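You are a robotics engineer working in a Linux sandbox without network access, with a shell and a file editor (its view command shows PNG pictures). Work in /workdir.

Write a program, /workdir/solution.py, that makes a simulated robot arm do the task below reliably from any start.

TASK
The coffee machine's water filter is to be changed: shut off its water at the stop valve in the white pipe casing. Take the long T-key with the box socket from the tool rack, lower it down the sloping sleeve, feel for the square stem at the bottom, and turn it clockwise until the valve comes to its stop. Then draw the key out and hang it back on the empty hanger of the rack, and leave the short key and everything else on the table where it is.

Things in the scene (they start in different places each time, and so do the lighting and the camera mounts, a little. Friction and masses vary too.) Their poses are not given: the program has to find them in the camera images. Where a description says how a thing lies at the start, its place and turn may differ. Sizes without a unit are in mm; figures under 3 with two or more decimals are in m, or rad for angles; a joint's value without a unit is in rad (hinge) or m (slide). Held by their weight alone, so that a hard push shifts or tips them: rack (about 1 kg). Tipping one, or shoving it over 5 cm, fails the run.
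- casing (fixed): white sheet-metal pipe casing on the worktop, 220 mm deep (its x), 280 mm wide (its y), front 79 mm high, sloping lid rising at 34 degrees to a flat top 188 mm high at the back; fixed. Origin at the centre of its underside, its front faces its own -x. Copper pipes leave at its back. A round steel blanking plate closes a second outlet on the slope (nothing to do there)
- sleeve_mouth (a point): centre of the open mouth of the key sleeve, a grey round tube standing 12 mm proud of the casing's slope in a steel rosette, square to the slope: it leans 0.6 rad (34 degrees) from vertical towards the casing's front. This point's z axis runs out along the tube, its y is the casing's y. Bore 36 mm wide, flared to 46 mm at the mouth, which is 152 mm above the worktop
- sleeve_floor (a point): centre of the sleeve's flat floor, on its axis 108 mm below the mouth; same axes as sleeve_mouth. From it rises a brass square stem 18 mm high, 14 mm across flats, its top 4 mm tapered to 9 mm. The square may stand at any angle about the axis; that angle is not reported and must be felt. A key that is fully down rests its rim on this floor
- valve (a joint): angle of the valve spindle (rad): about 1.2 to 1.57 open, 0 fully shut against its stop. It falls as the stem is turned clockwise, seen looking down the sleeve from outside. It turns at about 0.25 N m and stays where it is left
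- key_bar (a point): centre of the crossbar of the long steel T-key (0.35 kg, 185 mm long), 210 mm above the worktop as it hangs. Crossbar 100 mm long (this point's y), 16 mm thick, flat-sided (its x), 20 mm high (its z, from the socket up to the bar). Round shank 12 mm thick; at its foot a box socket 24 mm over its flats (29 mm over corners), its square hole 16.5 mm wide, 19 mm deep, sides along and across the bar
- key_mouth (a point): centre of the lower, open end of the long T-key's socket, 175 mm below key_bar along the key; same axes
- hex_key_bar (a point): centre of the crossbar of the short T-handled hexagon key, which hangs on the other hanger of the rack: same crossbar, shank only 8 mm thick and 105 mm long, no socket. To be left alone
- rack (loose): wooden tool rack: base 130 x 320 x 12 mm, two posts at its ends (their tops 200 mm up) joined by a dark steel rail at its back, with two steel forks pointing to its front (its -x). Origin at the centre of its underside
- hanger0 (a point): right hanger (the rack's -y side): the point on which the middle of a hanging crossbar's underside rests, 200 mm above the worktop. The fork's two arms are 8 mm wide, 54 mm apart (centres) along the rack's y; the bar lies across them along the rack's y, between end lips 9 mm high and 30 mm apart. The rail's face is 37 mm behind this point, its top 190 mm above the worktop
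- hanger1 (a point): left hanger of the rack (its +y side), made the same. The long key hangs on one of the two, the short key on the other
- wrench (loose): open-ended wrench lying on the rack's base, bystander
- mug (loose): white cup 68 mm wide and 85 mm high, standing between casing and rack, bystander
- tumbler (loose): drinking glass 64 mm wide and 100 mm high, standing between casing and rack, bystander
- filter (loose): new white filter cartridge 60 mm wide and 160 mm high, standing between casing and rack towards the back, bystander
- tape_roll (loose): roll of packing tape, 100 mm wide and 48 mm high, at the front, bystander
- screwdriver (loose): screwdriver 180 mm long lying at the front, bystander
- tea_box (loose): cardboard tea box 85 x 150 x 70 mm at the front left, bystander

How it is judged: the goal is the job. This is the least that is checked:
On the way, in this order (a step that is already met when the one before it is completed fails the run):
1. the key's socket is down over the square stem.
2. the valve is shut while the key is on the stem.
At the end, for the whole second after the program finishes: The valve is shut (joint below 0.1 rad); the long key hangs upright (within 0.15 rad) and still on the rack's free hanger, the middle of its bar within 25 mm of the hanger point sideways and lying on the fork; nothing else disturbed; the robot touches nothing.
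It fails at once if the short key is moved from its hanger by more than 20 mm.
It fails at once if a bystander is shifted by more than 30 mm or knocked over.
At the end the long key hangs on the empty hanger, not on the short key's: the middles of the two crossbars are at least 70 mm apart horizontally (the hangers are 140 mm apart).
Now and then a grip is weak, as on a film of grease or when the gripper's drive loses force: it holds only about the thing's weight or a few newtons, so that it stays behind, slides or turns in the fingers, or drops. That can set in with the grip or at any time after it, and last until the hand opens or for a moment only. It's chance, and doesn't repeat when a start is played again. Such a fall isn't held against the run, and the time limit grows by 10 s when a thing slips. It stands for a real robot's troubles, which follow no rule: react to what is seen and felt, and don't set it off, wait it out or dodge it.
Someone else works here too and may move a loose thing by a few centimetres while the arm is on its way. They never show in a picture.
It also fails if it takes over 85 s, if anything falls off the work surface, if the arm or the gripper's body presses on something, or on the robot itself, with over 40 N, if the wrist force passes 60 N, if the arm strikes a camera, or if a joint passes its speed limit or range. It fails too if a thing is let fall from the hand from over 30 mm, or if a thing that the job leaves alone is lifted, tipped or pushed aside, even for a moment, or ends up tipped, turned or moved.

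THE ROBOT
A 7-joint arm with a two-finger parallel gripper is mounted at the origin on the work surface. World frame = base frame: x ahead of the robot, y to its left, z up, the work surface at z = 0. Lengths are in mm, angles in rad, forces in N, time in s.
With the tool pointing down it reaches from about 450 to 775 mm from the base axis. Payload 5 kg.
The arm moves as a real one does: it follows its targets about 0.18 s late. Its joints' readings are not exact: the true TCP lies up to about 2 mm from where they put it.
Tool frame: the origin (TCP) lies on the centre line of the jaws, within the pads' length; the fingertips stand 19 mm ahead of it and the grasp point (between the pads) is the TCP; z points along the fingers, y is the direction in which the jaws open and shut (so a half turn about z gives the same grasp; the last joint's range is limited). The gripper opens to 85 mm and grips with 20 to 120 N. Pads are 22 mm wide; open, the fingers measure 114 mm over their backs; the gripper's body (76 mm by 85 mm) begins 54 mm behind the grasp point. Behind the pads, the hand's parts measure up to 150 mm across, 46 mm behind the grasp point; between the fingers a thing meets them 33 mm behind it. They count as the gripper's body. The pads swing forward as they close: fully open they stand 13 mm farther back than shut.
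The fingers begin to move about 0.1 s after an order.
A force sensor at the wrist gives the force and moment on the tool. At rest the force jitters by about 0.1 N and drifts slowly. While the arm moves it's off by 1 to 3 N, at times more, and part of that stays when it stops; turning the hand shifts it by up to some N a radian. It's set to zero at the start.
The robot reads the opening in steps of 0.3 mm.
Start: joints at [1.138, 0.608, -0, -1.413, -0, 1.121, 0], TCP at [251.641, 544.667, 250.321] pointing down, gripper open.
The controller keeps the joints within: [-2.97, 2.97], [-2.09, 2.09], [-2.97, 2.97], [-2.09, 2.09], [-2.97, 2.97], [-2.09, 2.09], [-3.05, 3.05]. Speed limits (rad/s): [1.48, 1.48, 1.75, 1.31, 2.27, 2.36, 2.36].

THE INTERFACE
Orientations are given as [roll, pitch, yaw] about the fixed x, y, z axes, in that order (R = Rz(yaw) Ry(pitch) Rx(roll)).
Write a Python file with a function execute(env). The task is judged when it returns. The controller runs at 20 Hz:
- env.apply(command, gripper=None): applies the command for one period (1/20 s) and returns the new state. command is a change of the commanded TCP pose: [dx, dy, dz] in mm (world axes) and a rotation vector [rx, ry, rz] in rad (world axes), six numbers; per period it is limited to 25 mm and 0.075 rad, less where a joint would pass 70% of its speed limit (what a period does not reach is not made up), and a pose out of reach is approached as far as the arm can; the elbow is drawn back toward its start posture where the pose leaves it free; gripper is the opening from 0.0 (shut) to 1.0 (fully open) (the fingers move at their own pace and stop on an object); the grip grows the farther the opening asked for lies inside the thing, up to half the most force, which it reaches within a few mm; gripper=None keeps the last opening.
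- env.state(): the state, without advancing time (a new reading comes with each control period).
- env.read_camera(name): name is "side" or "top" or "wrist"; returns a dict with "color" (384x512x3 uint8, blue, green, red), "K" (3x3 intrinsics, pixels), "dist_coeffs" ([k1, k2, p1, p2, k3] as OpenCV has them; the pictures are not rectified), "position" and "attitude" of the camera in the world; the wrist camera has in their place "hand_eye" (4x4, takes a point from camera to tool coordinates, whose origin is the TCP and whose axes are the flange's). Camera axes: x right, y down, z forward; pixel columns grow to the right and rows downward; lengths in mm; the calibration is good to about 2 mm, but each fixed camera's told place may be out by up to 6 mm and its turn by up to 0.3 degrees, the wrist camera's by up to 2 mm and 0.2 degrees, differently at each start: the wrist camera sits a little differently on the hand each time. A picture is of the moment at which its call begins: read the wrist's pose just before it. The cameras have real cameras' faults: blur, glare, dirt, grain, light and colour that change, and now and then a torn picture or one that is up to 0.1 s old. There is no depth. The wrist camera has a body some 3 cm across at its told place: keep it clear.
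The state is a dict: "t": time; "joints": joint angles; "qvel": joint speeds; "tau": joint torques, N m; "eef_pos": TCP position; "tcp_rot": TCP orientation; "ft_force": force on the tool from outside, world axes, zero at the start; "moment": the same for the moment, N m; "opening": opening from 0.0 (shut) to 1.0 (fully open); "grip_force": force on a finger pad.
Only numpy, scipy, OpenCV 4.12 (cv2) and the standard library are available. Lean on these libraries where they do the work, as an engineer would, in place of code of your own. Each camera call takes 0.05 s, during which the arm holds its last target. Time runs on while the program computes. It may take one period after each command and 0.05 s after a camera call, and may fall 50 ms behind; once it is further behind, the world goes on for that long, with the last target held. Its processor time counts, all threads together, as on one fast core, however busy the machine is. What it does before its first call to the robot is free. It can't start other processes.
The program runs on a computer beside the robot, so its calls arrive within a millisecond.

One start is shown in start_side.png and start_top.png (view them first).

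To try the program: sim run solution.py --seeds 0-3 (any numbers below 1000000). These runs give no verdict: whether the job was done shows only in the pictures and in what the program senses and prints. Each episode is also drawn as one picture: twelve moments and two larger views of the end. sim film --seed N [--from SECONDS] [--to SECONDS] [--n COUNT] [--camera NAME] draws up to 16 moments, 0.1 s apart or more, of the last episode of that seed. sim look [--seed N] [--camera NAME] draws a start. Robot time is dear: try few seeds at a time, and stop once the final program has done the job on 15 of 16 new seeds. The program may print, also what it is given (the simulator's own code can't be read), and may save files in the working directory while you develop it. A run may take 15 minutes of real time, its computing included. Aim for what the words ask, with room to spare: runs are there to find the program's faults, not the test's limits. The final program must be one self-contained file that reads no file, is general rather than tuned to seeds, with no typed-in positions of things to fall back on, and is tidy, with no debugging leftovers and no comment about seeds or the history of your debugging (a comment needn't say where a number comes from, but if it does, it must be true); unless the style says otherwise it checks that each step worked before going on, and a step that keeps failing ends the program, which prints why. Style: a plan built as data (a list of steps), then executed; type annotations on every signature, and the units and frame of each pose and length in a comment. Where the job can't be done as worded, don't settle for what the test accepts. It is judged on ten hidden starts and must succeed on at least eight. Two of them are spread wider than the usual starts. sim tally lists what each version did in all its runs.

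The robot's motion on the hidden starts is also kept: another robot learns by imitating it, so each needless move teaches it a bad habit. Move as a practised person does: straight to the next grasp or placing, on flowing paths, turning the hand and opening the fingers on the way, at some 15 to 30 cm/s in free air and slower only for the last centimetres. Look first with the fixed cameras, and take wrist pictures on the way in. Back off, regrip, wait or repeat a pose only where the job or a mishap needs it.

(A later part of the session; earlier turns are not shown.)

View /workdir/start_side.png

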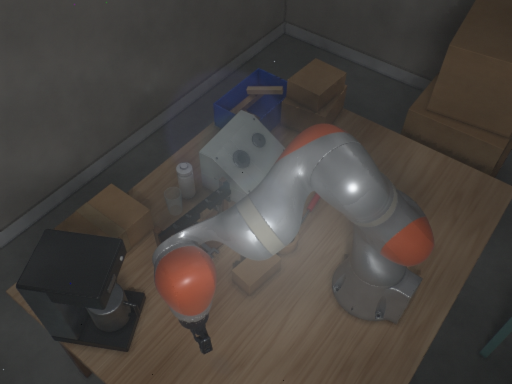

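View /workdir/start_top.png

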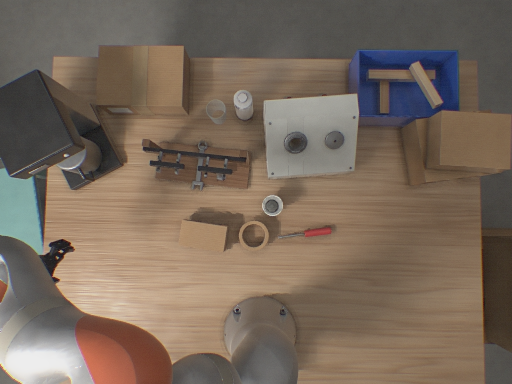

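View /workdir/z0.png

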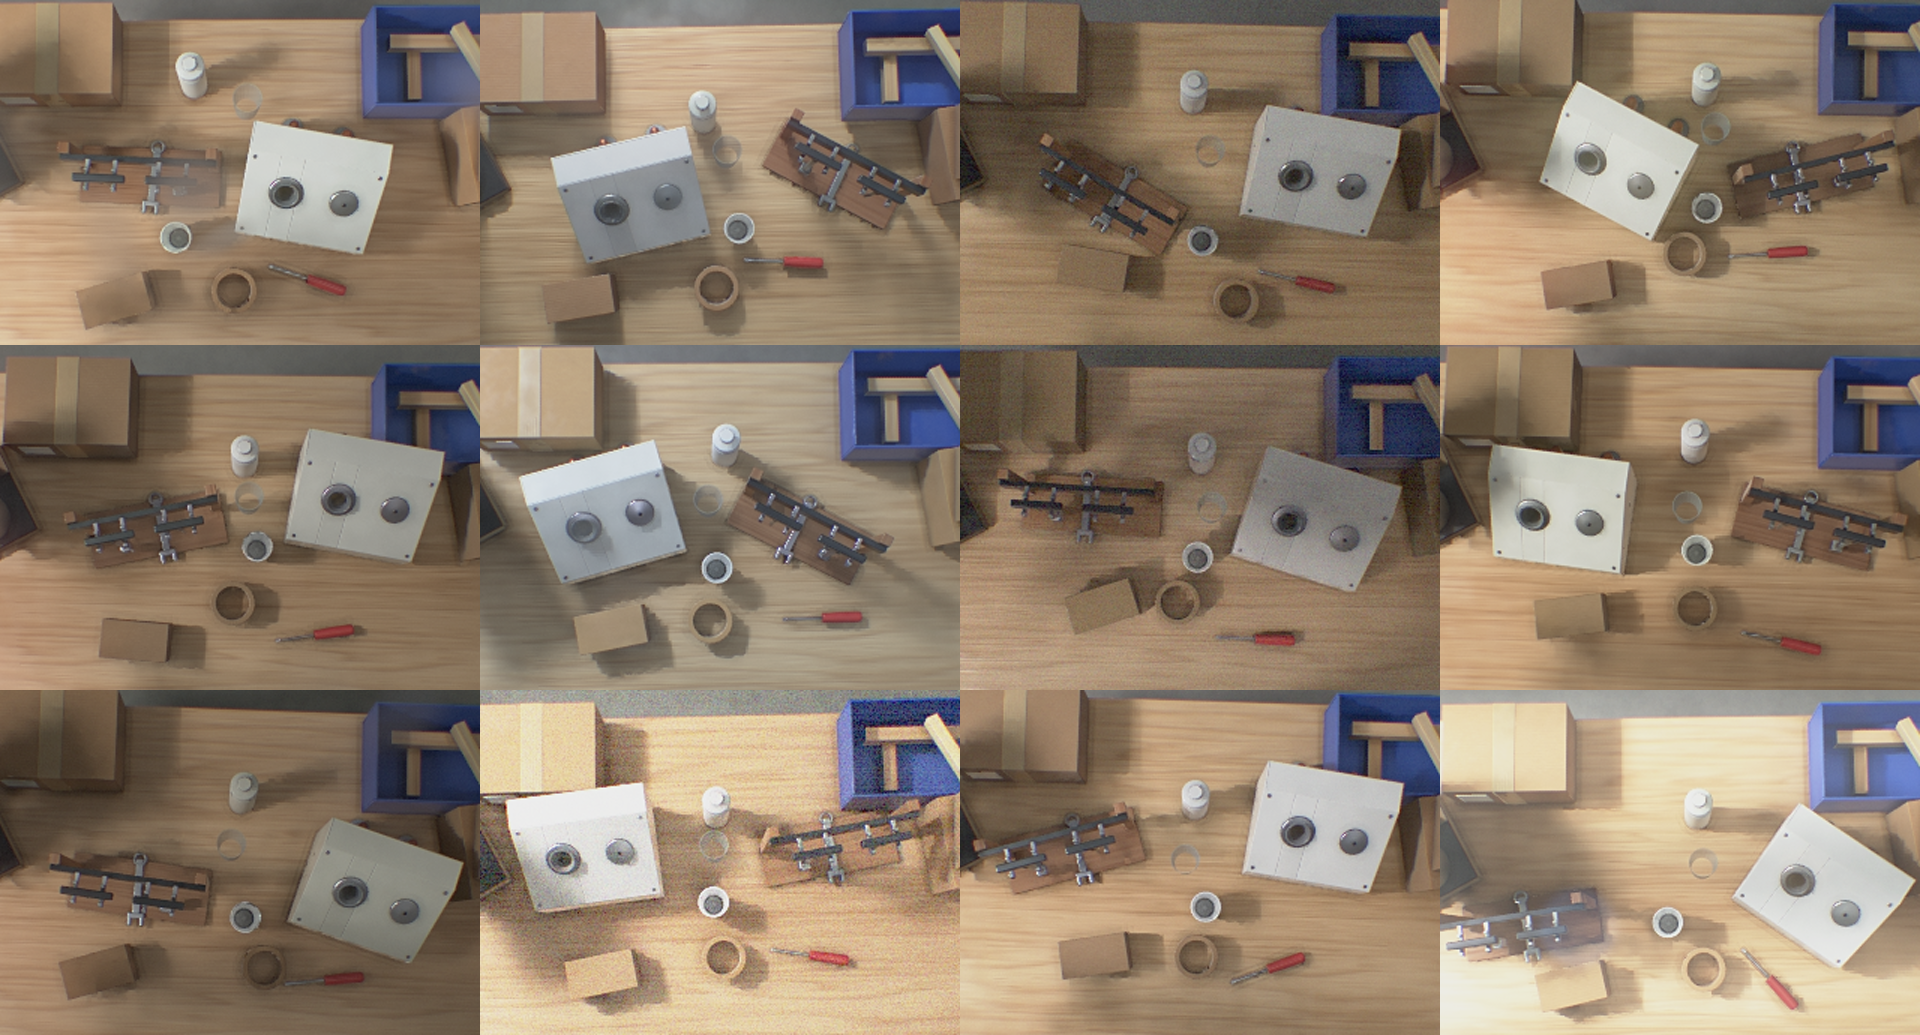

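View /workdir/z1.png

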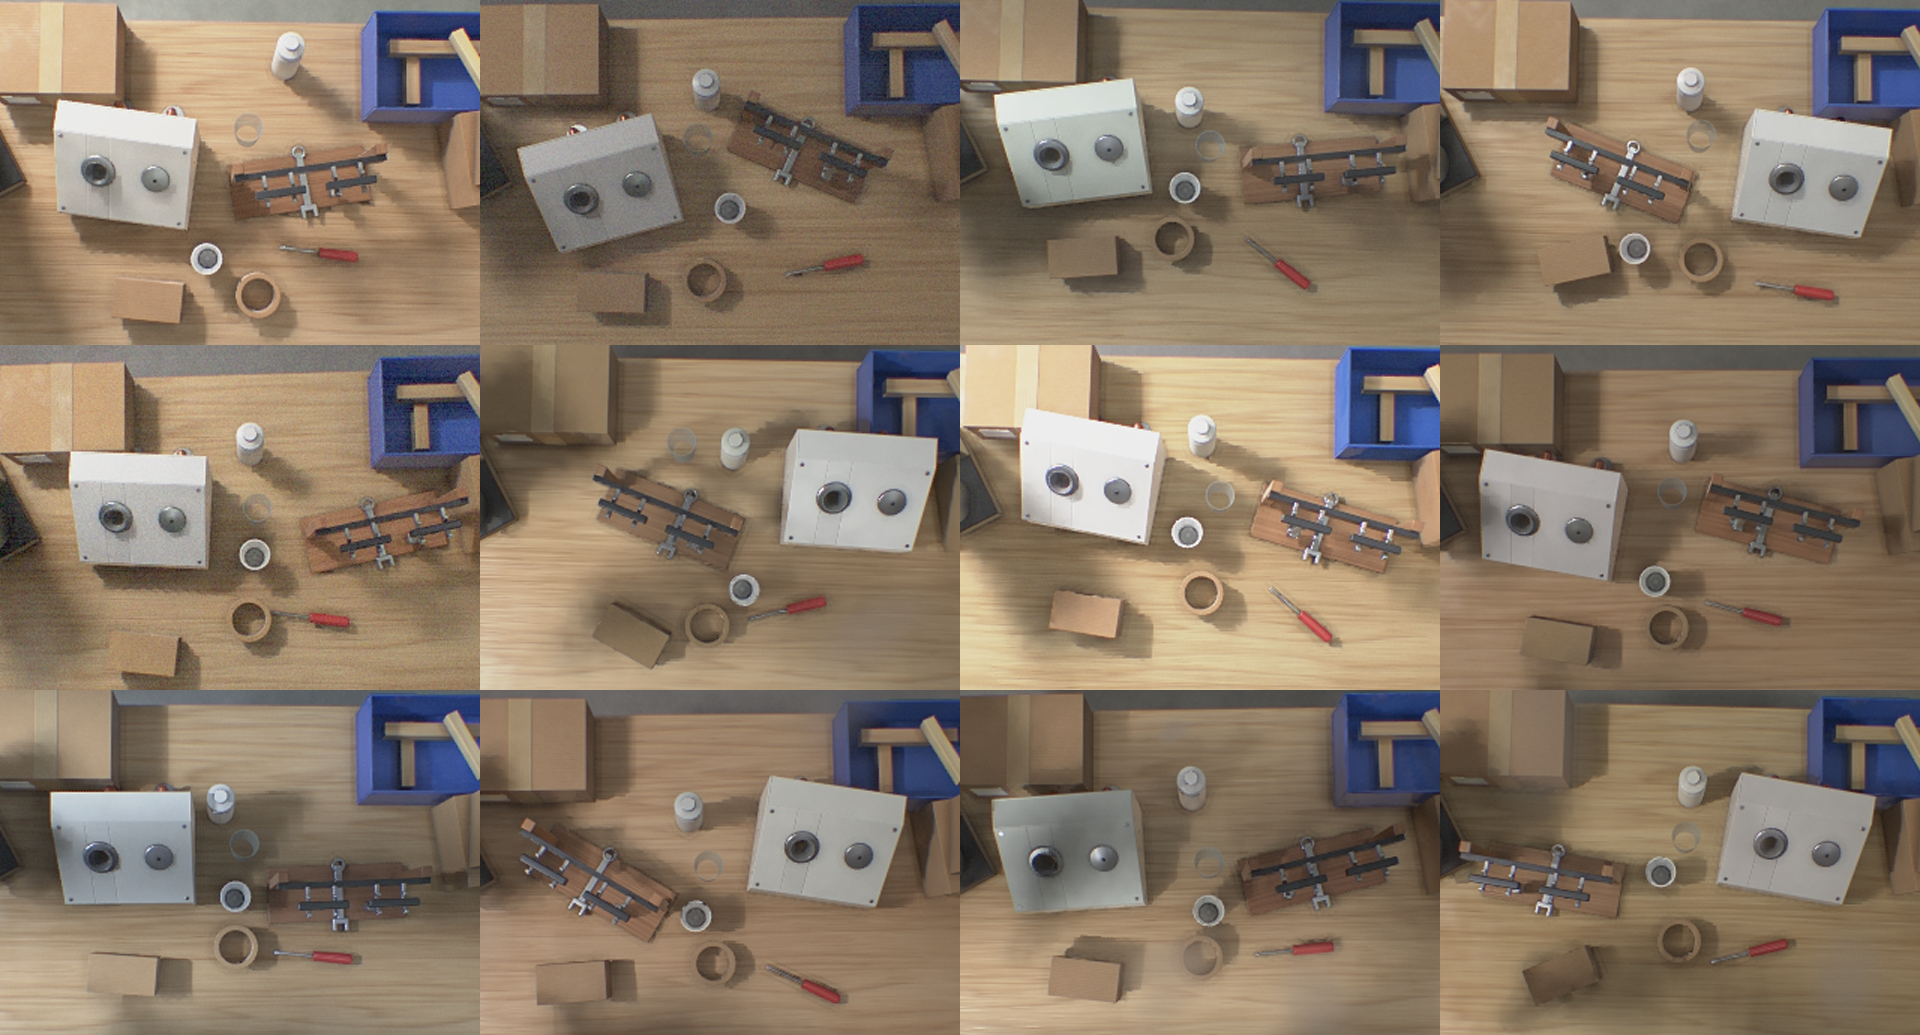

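```bash
cd /workdir; cat > dev/rect.py <<'E'
import pickle,glob,cv2,numpy as np
from scipy.spatial.transform import Rotation as Ro
out=[]
for f in sorted(glob.glob('data/start_*')):
    c=pickle.load(open(f,'rb'))['top']
    R=Ro.from_euler('xyz',c['attitude']).as_matrix()
    for z in(152,220):
        X,Y=np.meshgrid(800-np.arange(400),450-np.arange(900),indexing='ij')
        P=(np.stack([X,Y,X*0+z],-1)-c['position'])@R
        uv=(P/P[...,2:])@c['K'].T
        im=cv2.remap(c['color'],uv[...,0].astype('f4'),uv[...,1].astype('f4'),cv2.INTER_CUBIC)
        out.append(im)
cv2.imwrite('z.png',np.vstack([np.hstack(out[:2]),np.hstack(out[2:4])]))
E
python3 dev/rect.py
```

View /workdir/z.png

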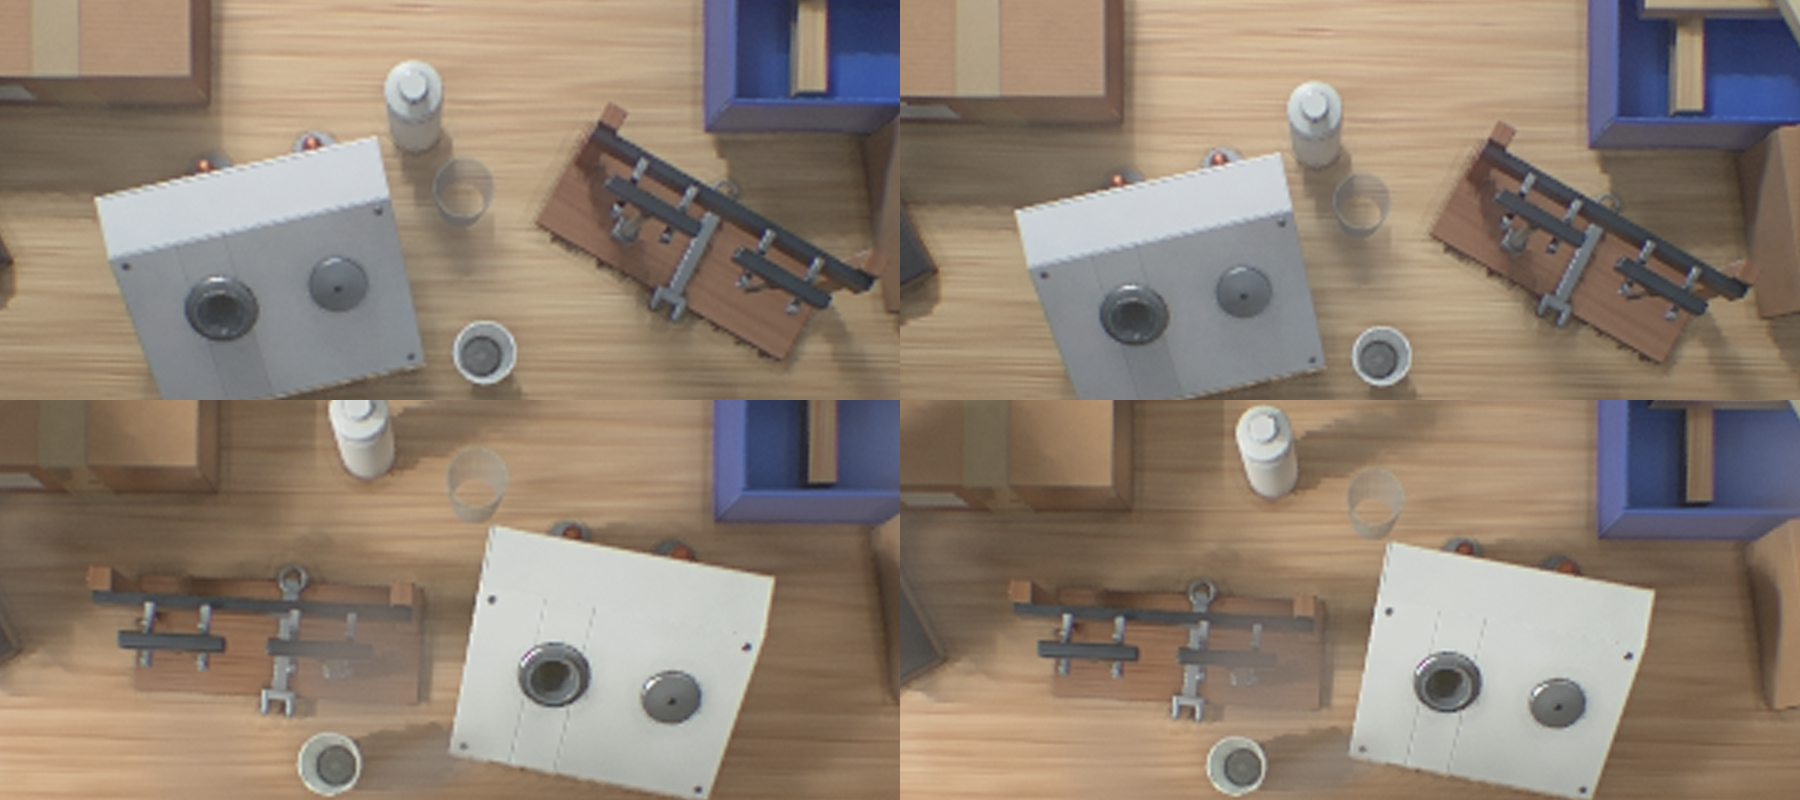

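```bash
cd /workdir; cat > dev/ex1.py <<'E'
import pickle, numpy as np, time
from scipy.spatial.transform import Rotation as Ro
def execute(env):
    log=[];pics=[]
    s=env.state(); top=env.read_camera('top')
    p=s['eef_pos'].copy();R=Ro.from_euler('xyz',s['tcp_rot'])
    seed0=top['position'][0]>400
    bar,ry,sl,cy=((542,122,210),-.05,(523,-103,152),-.18) if seed0 else ((586,-195,210),-.53,(490,229,152),.22)
    bar=np.array(bar,float);sl=np.array(sl,float)
    def go(p1,R1,T,g=None,wait=8,snap=True):
        nonlocal p,R
        n=int(T*20);p0=p.copy();R0=R;rv=(R1*R0.inv()).as_rotvec()
        for i in range(n+wait):
            u=min(1,(i+1)/n);u=u*u*(3-2*u)
            pn=p0+u*(p1-p0);Rn=Ro.from_rotvec(u*rv)*R0
            s=env.apply(np.r_[pn-p,(Rn*R.inv()).as_rotvec()],g);p,R=pn,Rn
            log.append((p,R.as_matrix(),s))
        if snap: pics.append((env.state(),env.read_camera('wrist')))
        print(np.round(s['joints'],3),np.round(s['eef_pos']-p,2),np.round((Ro.from_euler('xyz',s['tcp_rot'])*R.inv()).as_rotvec(),4),s['ft_force'].round(2),s['moment'].round(3))
    def hand(al): return Ro.from_euler('z',np.pi/2)*Ro.from_euler('y',al)*Ro.from_euler('x',np.pi)
    Rr=Ro.from_euler('z',ry)
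    G=Rr*hand(.7)
    go(bar+[0,100,170],Rr*hand(.3),3.0,.45)
    go(bar+G.apply([0,0,-130]),G,1.2)
    go(bar+G.apply([0,0,-60]),G,.8)
    go(bar+[-30,0,170],G,1.2,0.2)
    S=Ro.from_euler('z',cy)*Ro.from_euler('y',-.6)
    a=S.apply([0,0,1])
    go(sl+a*200,S*Ro.from_euler('z',.8-np.pi/2)*hand(.7),2.5)
    go(sl+a*120,S*Ro.from_euler('z',1.2-np.pi/2)*hand(.7),1.2)
    go(sl+a*90,S*Ro.from_euler('z',0-np.pi/2)*hand(.7),1.8)
    go(sl+a*90,S*Ro.from_euler('z',-1.2-np.pi/2)*hand(.7),1.8)
    go(sl+a*90,S*hand(0),2.5)
    pickle.dump((log,pics,top),open('/workdir/data/ex1_%d.pkl'%(0 if seed0 else 1),'wb'))
E
sim run dev/ex1.py --seeds 0-1; python3 -c "
import pickle,cv2,numpy as np
for k in(0,1):
  l,p,t=pickle.load(open(f'data/ex1_{k}.pkl','rb'));im=[c['color'] for s,c in p]
  cv2.imwrite(f'z{k}.png',np.vstack([np.hstack(im[r*3:r*3+3]) for r in range(3)]))"
```

```text
seed 0: ran (21.4 s)
  peaks (forces smoothed over 0.04 s; joint_speed as a share of its limit): {'wrist_N': 1.03, 'joint_speed': 0.31}
  printed:
    [ 0.574  0.583 -0.111 -1.149 -0.197  1.566 -1.028] [-0.09  0.11 -0.04] [ 0.0001 -0.     -0.    ] [-0.88  0.12 -0.29] [ 0.336  0.014 -0.009]
    [ 0.725  0.8   -0.222 -1.116 -0.41   1.651 -0.932] [-0.01  0.03  0.07] [0.0006 0.     0.    ] [-0.8  -0.17 -0.93] [ 0.733 -0.025 -0.018]
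    [ 0.701  0.796 -0.253 -1.275 -0.409  1.484 -0.914] [-0.    0.13  0.15] [-0.  0. -0.] [-0.36  0.05 -0.64] [ 0.737 -0.033 -0.004]
    [ 0.71   0.57  -0.289 -1.326 -0.452  1.62  -1.023] [ 0.06  0.03 -0.17] [ 0. -0. -0.] [-0.47 -0.08 -0.68] [ 0.737 -0.026 -0.01 ]
    [ 0.494  0.205 -0.43  -1.927 -0.441  1.128 -0.189] [0.03 0.06 0.02] [-0.0001  0.0003  0.0003] [ 0.44 -0.13 -0.22] [ 0.522 -0.037  0.004]
    [ 0.513  0.388 -0.369 -2.004 -0.749  0.906 -0.132] [-0.07  0.    0.09] [ 0.0003 -0.     -0.0005] [ 0.66  0.01 -0.36] [0.717 0.119 0.01 ]
    [-0.028  0.463 -0.216 -1.735  0.104  1.056 -0.104] [-0.01 -0.02  0.01] [-0.0005  0.0001  0.0007] [ 0.59 -0.94 -0.33] [-0.05  -0.133 -0.01 ]
    [-0.563  0.452 -0.022 -1.957  0.901  0.985 -0.022] [-0.01  0.   -0.  ] [-0.0004  0.0001  0.0007] [ 0.65 -1.63 -0.02] [-0.652  0.372 -0.045]
    [-0.338  0.26   0.165 -2.094 -0.2    0.267 -1.307] [ 48.99 -10.13  16.49] [ 0.0477  0.0636 -0.0849] [-0.55  0.29 -0.14] [0.125 0.558 0.007]
seed 1: ran (21.4 s)
  peaks (forces smoothed over 0.04 s; joint_speed as a share of its limit): {'wrist_N': 0.89, 'joint_speed': 0.42}
  printed:
    [ 0.097  0.597 -0.234 -1.137 -0.142  1.546 -1.134] [-0.08  0.16 -0.04] [ 0.0001 -0.      0.    ] [-0.16  0.77  0.29] [ 0.294 -0.165  0.011]
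    [ 0.174  0.925 -0.298 -0.898 -0.374  1.683 -1.069] [-0.06  0.05  0.08] [ 0.0005 -0.0003  0.    ] [0.28 0.66 0.04] [ 0.627 -0.37  -0.002]
    [ 0.143  0.912 -0.305 -1.069 -0.382  1.516 -1.041] [0.06 0.11 0.15] [-0.  0. -0.] [-0.31  0.57 -0.23] [ 0.635 -0.358 -0.004]
    [ 0.125  0.688 -0.334 -1.144 -0.437  1.609 -1.163] [ 0.08  0.05 -0.17] [ 0. -0. -0.] [0.54 0.39 0.39] [ 0.627 -0.369 -0.004]
    [ 0.852  0.291 -0.095 -1.797 -0.434  1.287  0.061] [ 0.06 -0.14  0.02] [-0.      0.0002  0.0001] [0.29 0.54 0.44] [ 0.494  0.169 -0.002]
    [ 0.958  0.473 -0.14  -1.84  -0.695  1.128  0.012] [-0.08 -0.01  0.08] [ 0.0003  0.0001 -0.0005] [-0.34  0.84  1.08] [0.605 0.393 0.018]
    [ 0.539  0.474 -0.12  -1.709  0.086  1.062  0.163] [-0.01 -0.02  0.01] [-0.0005 -0.0001  0.0007] [-0.46  0.31  0.32] [ 0.033 -0.107  0.   ]
    [ 0.049  0.389  0.053 -2.063  1.028  0.792  0.084] [-0.01  0.    0.  ] [-0.0004 -0.0001  0.0007] [-1.19  0.36 -0.25] [-0.707  0.125 -0.004]
    [ 0.617  0.273 -0.054 -2.094 -0.608  0.323 -0.59 ] [32.63 19.73 11.99] [ 0.0181  0.0637 -0.0874] [-0.25  0.22  0.13] [-0.1    0.562  0.008]
seed 0 drawn, picture: /workdir/pics/film_4_0.png
seed 1 drawn, picture: /workdir/pics/film_4_1.png
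2 run
```

View /workdir/z0.png

View /workdir/z1.png

View /workdir/pics/film_4_0.png

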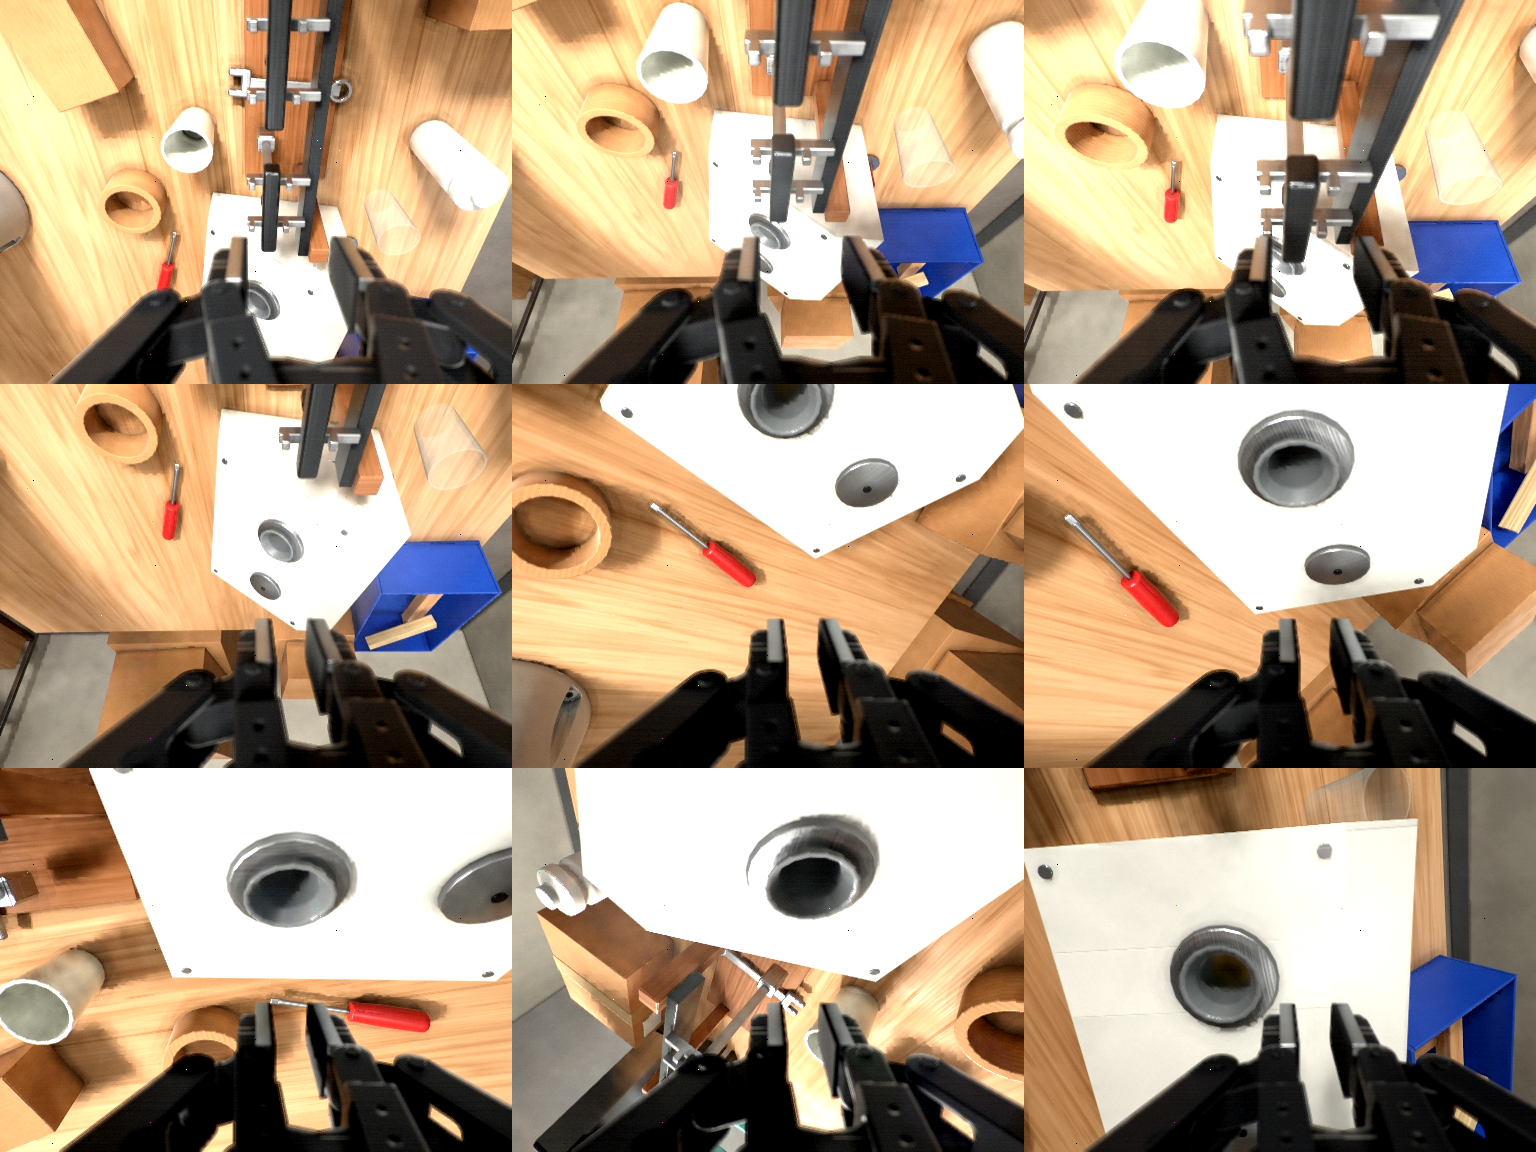

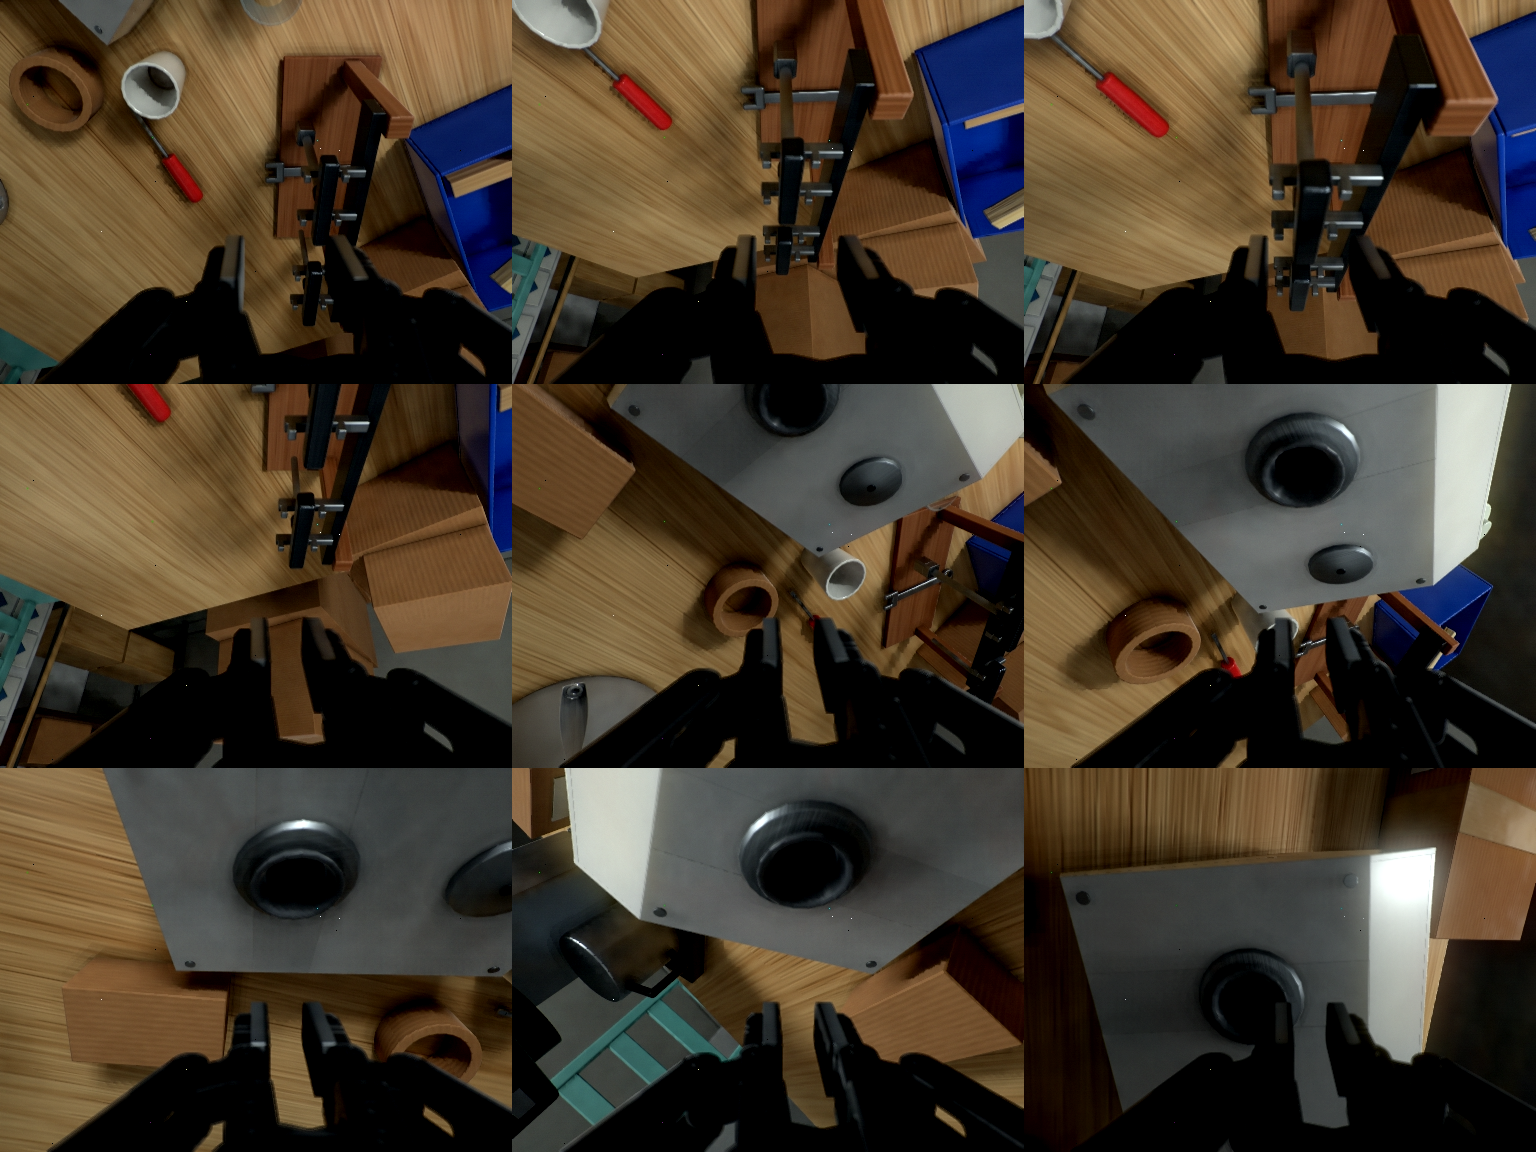

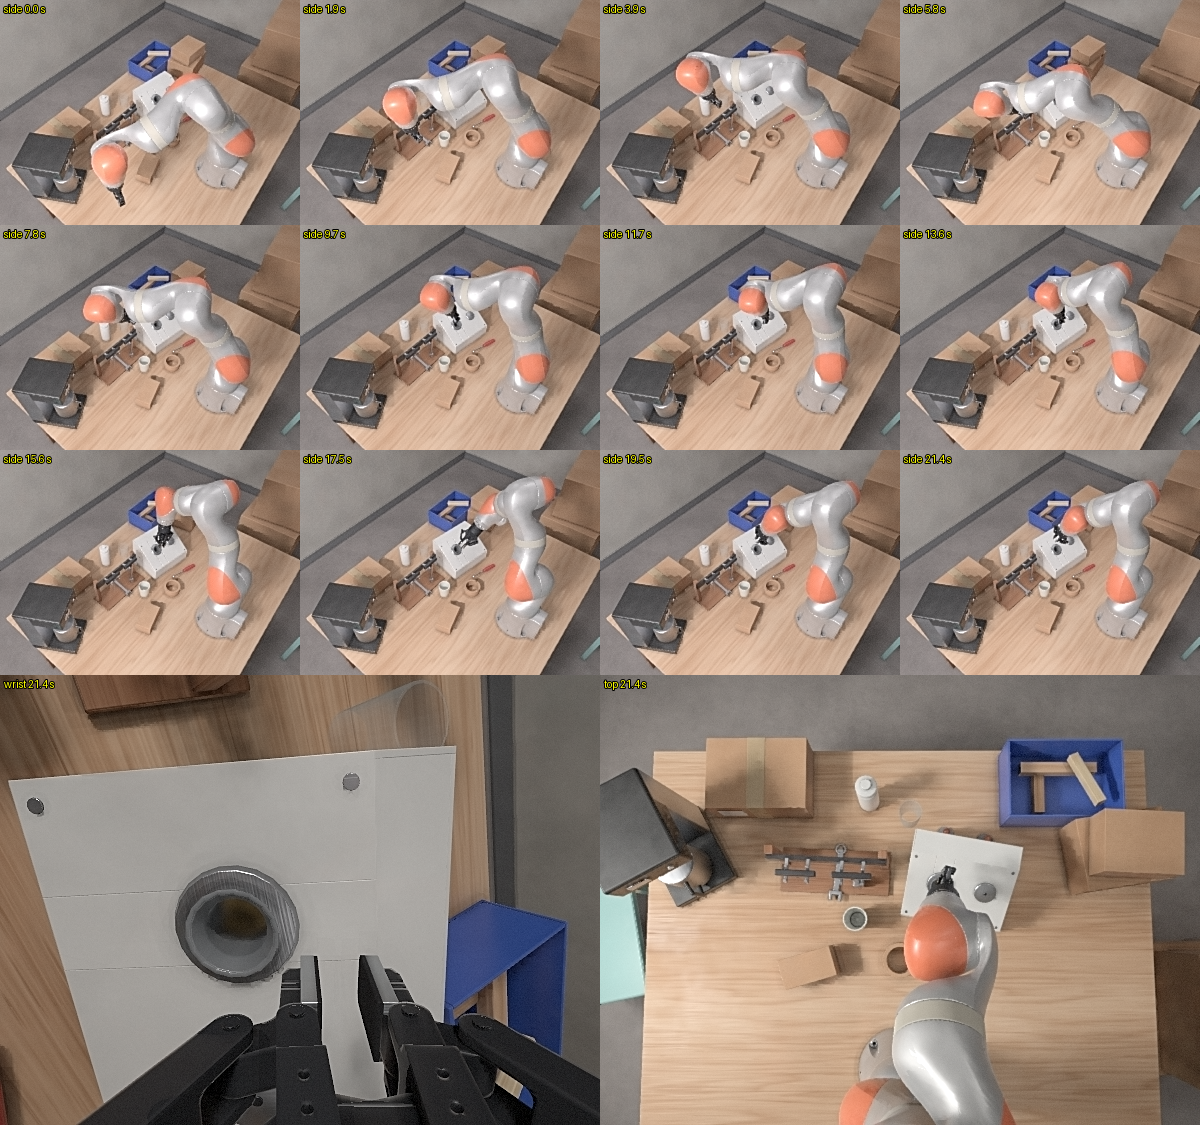

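```bash
cd /workdir; cat > dev/kin.py <<'E'
import pickle,numpy as np
from scipy.spatial.transform import Rotation as Ro
from scipy.optimize import least_squares
np.set_printoptions(precision=4,suppress=True,linewidth=150)
def fk(q,L=(360,420,400,280.3)):
    R=np.eye(3);p=np.zeros(3);ax=[];org=[]
    for i,(a,s,d) in enumerate(zip('zyzyzyz',(1,1,1,-1,1,1,1),(0,L[0],0,L[1],0,L[2],0))):
        p=p+R[:,2]*d;v=np.eye(3)['xyz'.index(a)]*s;ax.append(R@v);org.append(p);R=R@Ro.from_rotvec(v*q[i]).as_matrix()
    p=p+R[:,2]*L[3]
    J=np.array([np.r_[np.cross(a,p-o),a] for a,o in zip(ax,org)]).T
    return p,R,J
if __name__=='__main__':
  for k in(0,1):
    l,p,t=pickle.load(open(f'data/ex1_{k}.pkl','rb'))
    r=least_squares(lambda L:np.ravel([fk(s['joints'],L)[0]-s['eef_pos'] for _,_,s in l[::5]]),[360,420,400,280]);print(r.x,abs(r.fun).max())
    s=l[100][2];print(fk(s['joints'])[1].T@Ro.from_euler('xyz',s['tcp_rot']).as_matrix())
    C=np.array([a for a,_,_ in l])[:330];M=np.array([s['eef_pos'] for _,_,s in l])[:330]
    A=np.stack([np.roll(C,j,0)[15:].ravel() for j in range(12)],1)
    w=np.linalg.lstsq(A,M[15:].ravel(),rcond=None)[0];print(w,w@np.arange(12),np.std(A@w-M[15:].ravel()))
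    for i in range(0,60,4): print(i,C[i]-M[i],(C[i]-C[i-1]))
    q0=l[0][2]['joints']
    for i in range(62,380,12):
        q=l[i][2]['joints'];J=fk(q)[2];n=np.linalg.svd(J)[2][-1];n*=np.sign(n[2]);print(i,round(n@(l[i+1][2]['joints']-q),5),round(n@(q0-q),3),n, l[i][2]['ft_force'])
E
python3 dev/kin.py; python3 -c "
import pickle,cv2,numpy as np
l,p,t=pickle.load(open(f'data/ex1_0.pkl','rb'));l,p1,t=pickle.load(open(f'data/ex1_1.pkl','rb'))
g=lambda a:cv2.resize(a,None,fx=3,fy=3,interpolation=cv2.INTER_CUBIC)
gm=lambda a:(255*(a/255.)**.5).astype('u1')
cv2.imwrite('z.png',np.hstack([g(p[0][1]['color'][:300,200:380]),g(p[1][1]['color'][:300,200:380]),g(gm(p1[2][1]['color'][20:320,220:480]))]))"
```

View /workdir/z.png

```text
[360.  420.  400.  280.4] 7.531752999057062e-13
[[-1. -0.  0.]
 [ 0. -1.  0.]
 [ 0.  0.  1.]]
[-0.0204  0.2327  0.0859  0.4611 -0.1892  0.4747 -0.3162  0.3979 -0.3122  0.2903 -0.1923  0.0878] 3.4502064449569523 0.19694538897458594
0 [ 0.2348 -0.2594  0.1072] [-221.1225  638.3072   24.1494]
4 [ 4.4327 -4.8658  1.9768] [ 2.0137 -2.2378  0.8993]
8 [  9.7365 -10.8043   4.3544] [ 3.53   -3.9228  1.5765]
12 [ 14.3961 -16.1104   6.4633] [ 4.7882 -5.3211  2.1385]
16 [ 18.1673 -20.4781   8.1945] [ 5.7884 -6.4325  2.5851]
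20 [ 21.0651 -23.8717   9.5365] [ 6.5304 -7.2571  2.9165]
24 [ 23.0774 -26.2611  10.4922] [ 7.0143 -7.7949  3.1327]
28 [ 24.2252 -27.6646  11.0397] [ 7.2401 -8.0459  3.2335]
32 [ 24.5139 -28.0595  11.1925] [ 7.2079 -8.01    3.2191]
36 [ 23.9391 -27.4332  10.9498] [ 6.9175 -7.6873  3.0894]
40 [ 22.4954 -25.788   10.287 ] [ 6.3691 -7.0778  2.8445]
44 [ 20.1904 -23.1275   9.2288] [ 5.5625 -6.1815  2.4843]
48 [ 17.0114 -19.4412   7.7636] [ 4.4979 -4.9984  2.0088]
52 [ 12.9571 -14.7614   5.905 ] [ 3.1751 -3.5285  1.418 ]
56 [ 8.0103 -9.081   3.6496] [ 1.5943 -1.7717  0.712 ]
62 -0.00042 -0.008 [-0.4452 -0.0267  0.7648  0.     -0.3863  0.0507  0.2534] [-0.6214 -0.4487 -0.4095]
74 -0.00049 -0.002 [-0.4405 -0.0296  0.7639 -0.     -0.3912  0.0562  0.2557] [-0.2998 -0.4065  0.5022]
86 -0.00154 0.009 [-0.4062 -0.0494  0.7529 -0.     -0.4266  0.102   0.2708] [ 0.0091  0.42   -1.5809]
98 -0.00165 0.027 [-0.3895 -0.0626  0.7462  0.     -0.4436  0.1198  0.2764] [-0.8114 -0.1271 -0.8206]
110 -0.00119 0.045 [-0.4038 -0.07    0.7347  0.     -0.4418  0.1235  0.2859] [-0.4264 -0.4444 -0.2381]
122 -0.00081 0.057 [-0.4155 -0.0765  0.7208  0.     -0.4445  0.1282  0.2965] [-0.567  -0.2766 -0.8813]
134 -0.00048 0.066 [-0.431  -0.0788  0.7307 -0.     -0.4175  0.1275  0.289 ] [-0.92   -0.1673 -0.6089]
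146 2e-05 0.062 [-0.4705 -0.0774  0.7553  0.     -0.3458  0.124   0.2593] [-0.1265  0.1088 -0.3364]
158 9e-05 0.059 [-0.4768 -0.0765  0.7586 -0.     -0.3344  0.123   0.2537] [-0.4092  0.1774 -0.6188]
170 0.00132 0.05 [-0.5033 -0.082   0.7542 -0.     -0.3092  0.1158  0.2492] [ 0.4017  0.5953 -1.1717]
182 0.00385 0.004 [-0.5576 -0.0863  0.745  -0.     -0.2564  0.0983  0.2264] [-1.3668 -0.42    0.6257]
194 0.00567 -0.074 [-0.6088 -0.0764  0.7367  0.     -0.2006  0.0784  0.1854] [ 0.093   0.8285 -1.3478]
206 0.00408 -0.133 [-0.6353 -0.0641  0.7323  0.     -0.1663  0.0654  0.1552] [ 0.8038 -0.9189 -0.0824]
218 0.00105 -0.179 [-0.6377 -0.0587  0.7319 -0.     -0.1634  0.0662  0.1518] [ 0.0564 -0.2245  0.1822]
230 0.00337 -0.238 [-0.6055 -0.0729  0.7185 -0.     -0.2371  0.12    0.2027] [-0.2133 -1.0094  0.0892]
242 0.00011 -0.271 [-0.581  -0.0848  0.7014  0.     -0.2868  0.1678  0.2301] [-0.2433 -0.0683 -0.4127]
254 0.0009 -0.281 [-0.5751 -0.0831  0.7001  0.     -0.2986  0.1553  0.2429] [ 0.241   0.7484 -0.9921]
266 0.00318 -0.306 [-0.5496 -0.0758  0.6988 -0.     -0.3399  0.0741  0.2878] [ 0.5639 -0.5402 -0.4811]
278 0.00569 -0.355 [-0.5374 -0.0643  0.702  -0.     -0.3538 -0.013   0.2982] [ 0.6422 -0.6762  0.0295]
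290 0.00395 -0.429 [-0.5393 -0.051   0.7036 -0.     -0.3517 -0.026   0.2951] [ 0.5883 -0.8234 -0.4904]
302 0.00548 -0.493 [-0.5442 -0.0399  0.706   0.     -0.3438 -0.0584  0.2867] [ 0.5713 -1.7005 -0.4892]
314 0.00581 -0.609 [-0.5617 -0.0237  0.7078  0.     -0.3147 -0.1462  0.2502] [ 1.1578 -1.5416 -0.8976]
326 0.00383 -0.735 [-0.5806 -0.0079  0.7083  0.     -0.2786 -0.2059  0.2026] [-0.2273 -1.3722 -0.4358]
338 0.00171 -0.749 [-0.5815 -0.0052  0.7082 -0.     -0.2773 -0.2075  0.2008] [-0.1423 -2.0019 -0.5204]
350 0.00293 -0.721 [-0.5756  0.0035  0.7036 -0.     -0.3043 -0.1534  0.2397] [-0.1736 -0.5895 -0.3809]
362 0.00028 -0.684 [-0.5815  0.0157  0.6845  0.     -0.3319 -0.0599  0.2818] [-0.4585  0.3803  0.116 ]
374 2e-05 -0.511 [-0.5532  0.019   0.6237 -0.     -0.4126  0.0044  0.3665] [-0.8012  0.1018  1.2451]
[360.  420.  400.  280.4] 6.536993168992922e-13
[[-1. -0.  0.]
 [ 0. -1.  0.]
 [ 0.  0.  1.]]
[ 0.0864 -0.0586  0.4207  0.1703  0.0794  0.2607 -0.2027  0.412  -0.4597  0.546  -0.4263  0.1721] 3.4487410253135256 0.3460391527210285
0 [ 0.2665 -0.5219  0.1022] [-188.4921  326.2283   24.1454]
4 [ 5.1202 -9.6745  1.9809] [ 2.3189 -4.4362  0.8994]
8 [ 11.1535 -21.436    4.347 ] [ 4.065  -7.7767  1.5766]
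12 [ 16.3463 -31.923    6.4092] [  5.5139 -10.5486   2.1385]
16 [ 20.4733 -40.5399   8.0888] [  6.6655 -12.7519   2.5852]
20 [ 23.5493 -47.1985   9.4039] [  7.52   -14.3866   2.9166]
24 [ 25.6669 -51.9175  10.3753] [  8.0773 -15.4527   3.1328]
28 [ 26.8626 -54.7277  10.9629] [  8.3373 -15.9502   3.2336]
32 [ 27.1748 -55.5908  11.1839] [  8.3002 -15.8791   3.2192]
36 [ 26.5585 -54.469   10.9605] [  7.9658 -15.2394   3.0895]
40 [ 24.9969 -51.2882  10.3216] [  7.3343 -14.0312   2.8446]
44 [ 22.4792 -46.0047   9.1896] [  6.4055 -12.2543   2.4844]
48 [ 18.9877 -38.6699   7.6768] [ 5.1795 -9.9089  2.0089]
52 [ 14.507  -29.3357   5.8071] [ 3.6563 -6.9949  1.4181]
56 [  9.0045 -18.0564   3.5841] [ 1.8359 -3.5122  0.712 ]
62 0.00289 -0.036 [-0.4327 -0.0604  0.7609 -0.     -0.4016  0.0356  0.2601] [ 0.8638  0.0416 -0.1968]
74 0.00203 -0.062 [-0.4235 -0.0568  0.7603 -0.     -0.4115  0.0442  0.261 ] [0.1274 0.6538 0.1086]
86 0.00047 -0.038 [-0.3471 -0.0707  0.7482  0.     -0.4873  0.0864  0.264 ] [0.1325 0.3431 0.6143]
98 -0.00011 -0.032 [-0.311  -0.0763  0.7426 -0.     -0.5204  0.0996  0.2555] [0.1287 0.4384 0.3505]
110 2e-05 -0.039 [-0.3314 -0.0819  0.732   0.     -0.5139  0.1064  0.2688] [-0.1927  0.1304 -0.3517]
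122 0.00011 -0.048 [-0.3489 -0.0868  0.7187  0.     -0.5117  0.1133  0.2821] [-0.1039  0.7071 -0.1256]
134 0.00019 -0.057 [-0.3646 -0.0887  0.727   0.     -0.4886  0.1165  0.2798] [-1.0758  1.096   0.0899]
146 0.00041 -0.085 [-0.401  -0.0904  0.7499 -0.     -0.4296  0.1209  0.2637] [-0.4039 -0.4128  0.6656]
158 0.00034 -0.095 [-0.4072 -0.0893  0.7535 -0.     -0.4197  0.1215  0.2599] [0.85   0.4639 0.0164]
170 0.00095 -0.133 [-0.4658 -0.083   0.7526  0.     -0.3608  0.1153  0.2575] [ 0.9311 -0.7668  0.0825]
182 0.00148 -0.204 [-0.5639 -0.055   0.7489  0.     -0.2503  0.0912  0.2171] [-0.5263  0.9713 -0.8442]
194 0.00031 -0.228 [-0.6133 -0.0264  0.7426  0.     -0.1876  0.0744  0.1759] [0.8849 1.3799 0.1177]
206 -0.00094 -0.223 [-0.6162 -0.0164  0.7403  0.     -0.1875  0.0779  0.1753] [ 0.6269  1.0372 -0.2112]
218 -0.00089 -0.214 [-0.6143 -0.0175  0.7399 -0.     -0.1917  0.0805  0.1782] [0.0699 0.2416 0.9556]
230 -0.00258 -0.229 [-0.5852 -0.0239  0.7281  0.     -0.2519  0.1331  0.2135] [-0.9054  0.5308  1.5939]
242 -0.00294 -0.222 [-0.5652 -0.0346  0.7142 -0.     -0.2923  0.1745  0.2309] [-0.2079  0.562   0.8183]
254 -0.00227 -0.199 [-0.5589 -0.0405  0.7128 -0.     -0.3043  0.1608  0.2438] [-0.887   1.3441  0.461 ]
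266 0.00032 -0.196 [-0.5396 -0.0427  0.7105  0.     -0.3402  0.0797  0.283 ] [-0.2815  0.0302 -0.8636]
278 0.00323 -0.221 [-0.5349 -0.0369  0.7057 -0.     -0.3562 -0.0068  0.2959] [-0.2681 -0.3301  0.0475]
290 0.00242 -0.265 [-0.5367 -0.0285  0.7045 -0.     -0.3567 -0.0217  0.2952] [-0.4471  0.2746  0.1417]
302 0.00376 -0.308 [-0.5448 -0.0202  0.7031  0.     -0.3496 -0.0549  0.2883] [-1.0472  0.5054  0.1797]
314 0.00203 -0.397 [-0.5728 -0.0041  0.7005  0.     -0.3152 -0.1412  0.2486] [-1.0685 -0.0132 -0.276 ]
326 0.00141 -0.502 [-0.6005  0.0107  0.7066 -0.     -0.2583 -0.2018  0.1805] [-1.6162  0.2584 -0.1179]
338 0.00217 -0.512 [-0.6017  0.0126  0.7068 -0.     -0.2555 -0.2037  0.1771] [-1.1087 -0.3167 -0.6791]
350 0.00156 -0.449 [-0.5863  0.0136  0.6962 -0.     -0.304  -0.1493  0.238 ] [-0.5885 -0.1022  0.0054]
362 0.00021 -0.371 [-0.5753  0.0143  0.6729 -0.     -0.3519 -0.0463  0.3001] [-0.7261  0.1537  0.1699]
374 -0.00019 -0.279 [-0.5593  0.0039  0.6317  0.     -0.4017  0.0433  0.3534] [-0.8881 -0.4346  0.1537]
```

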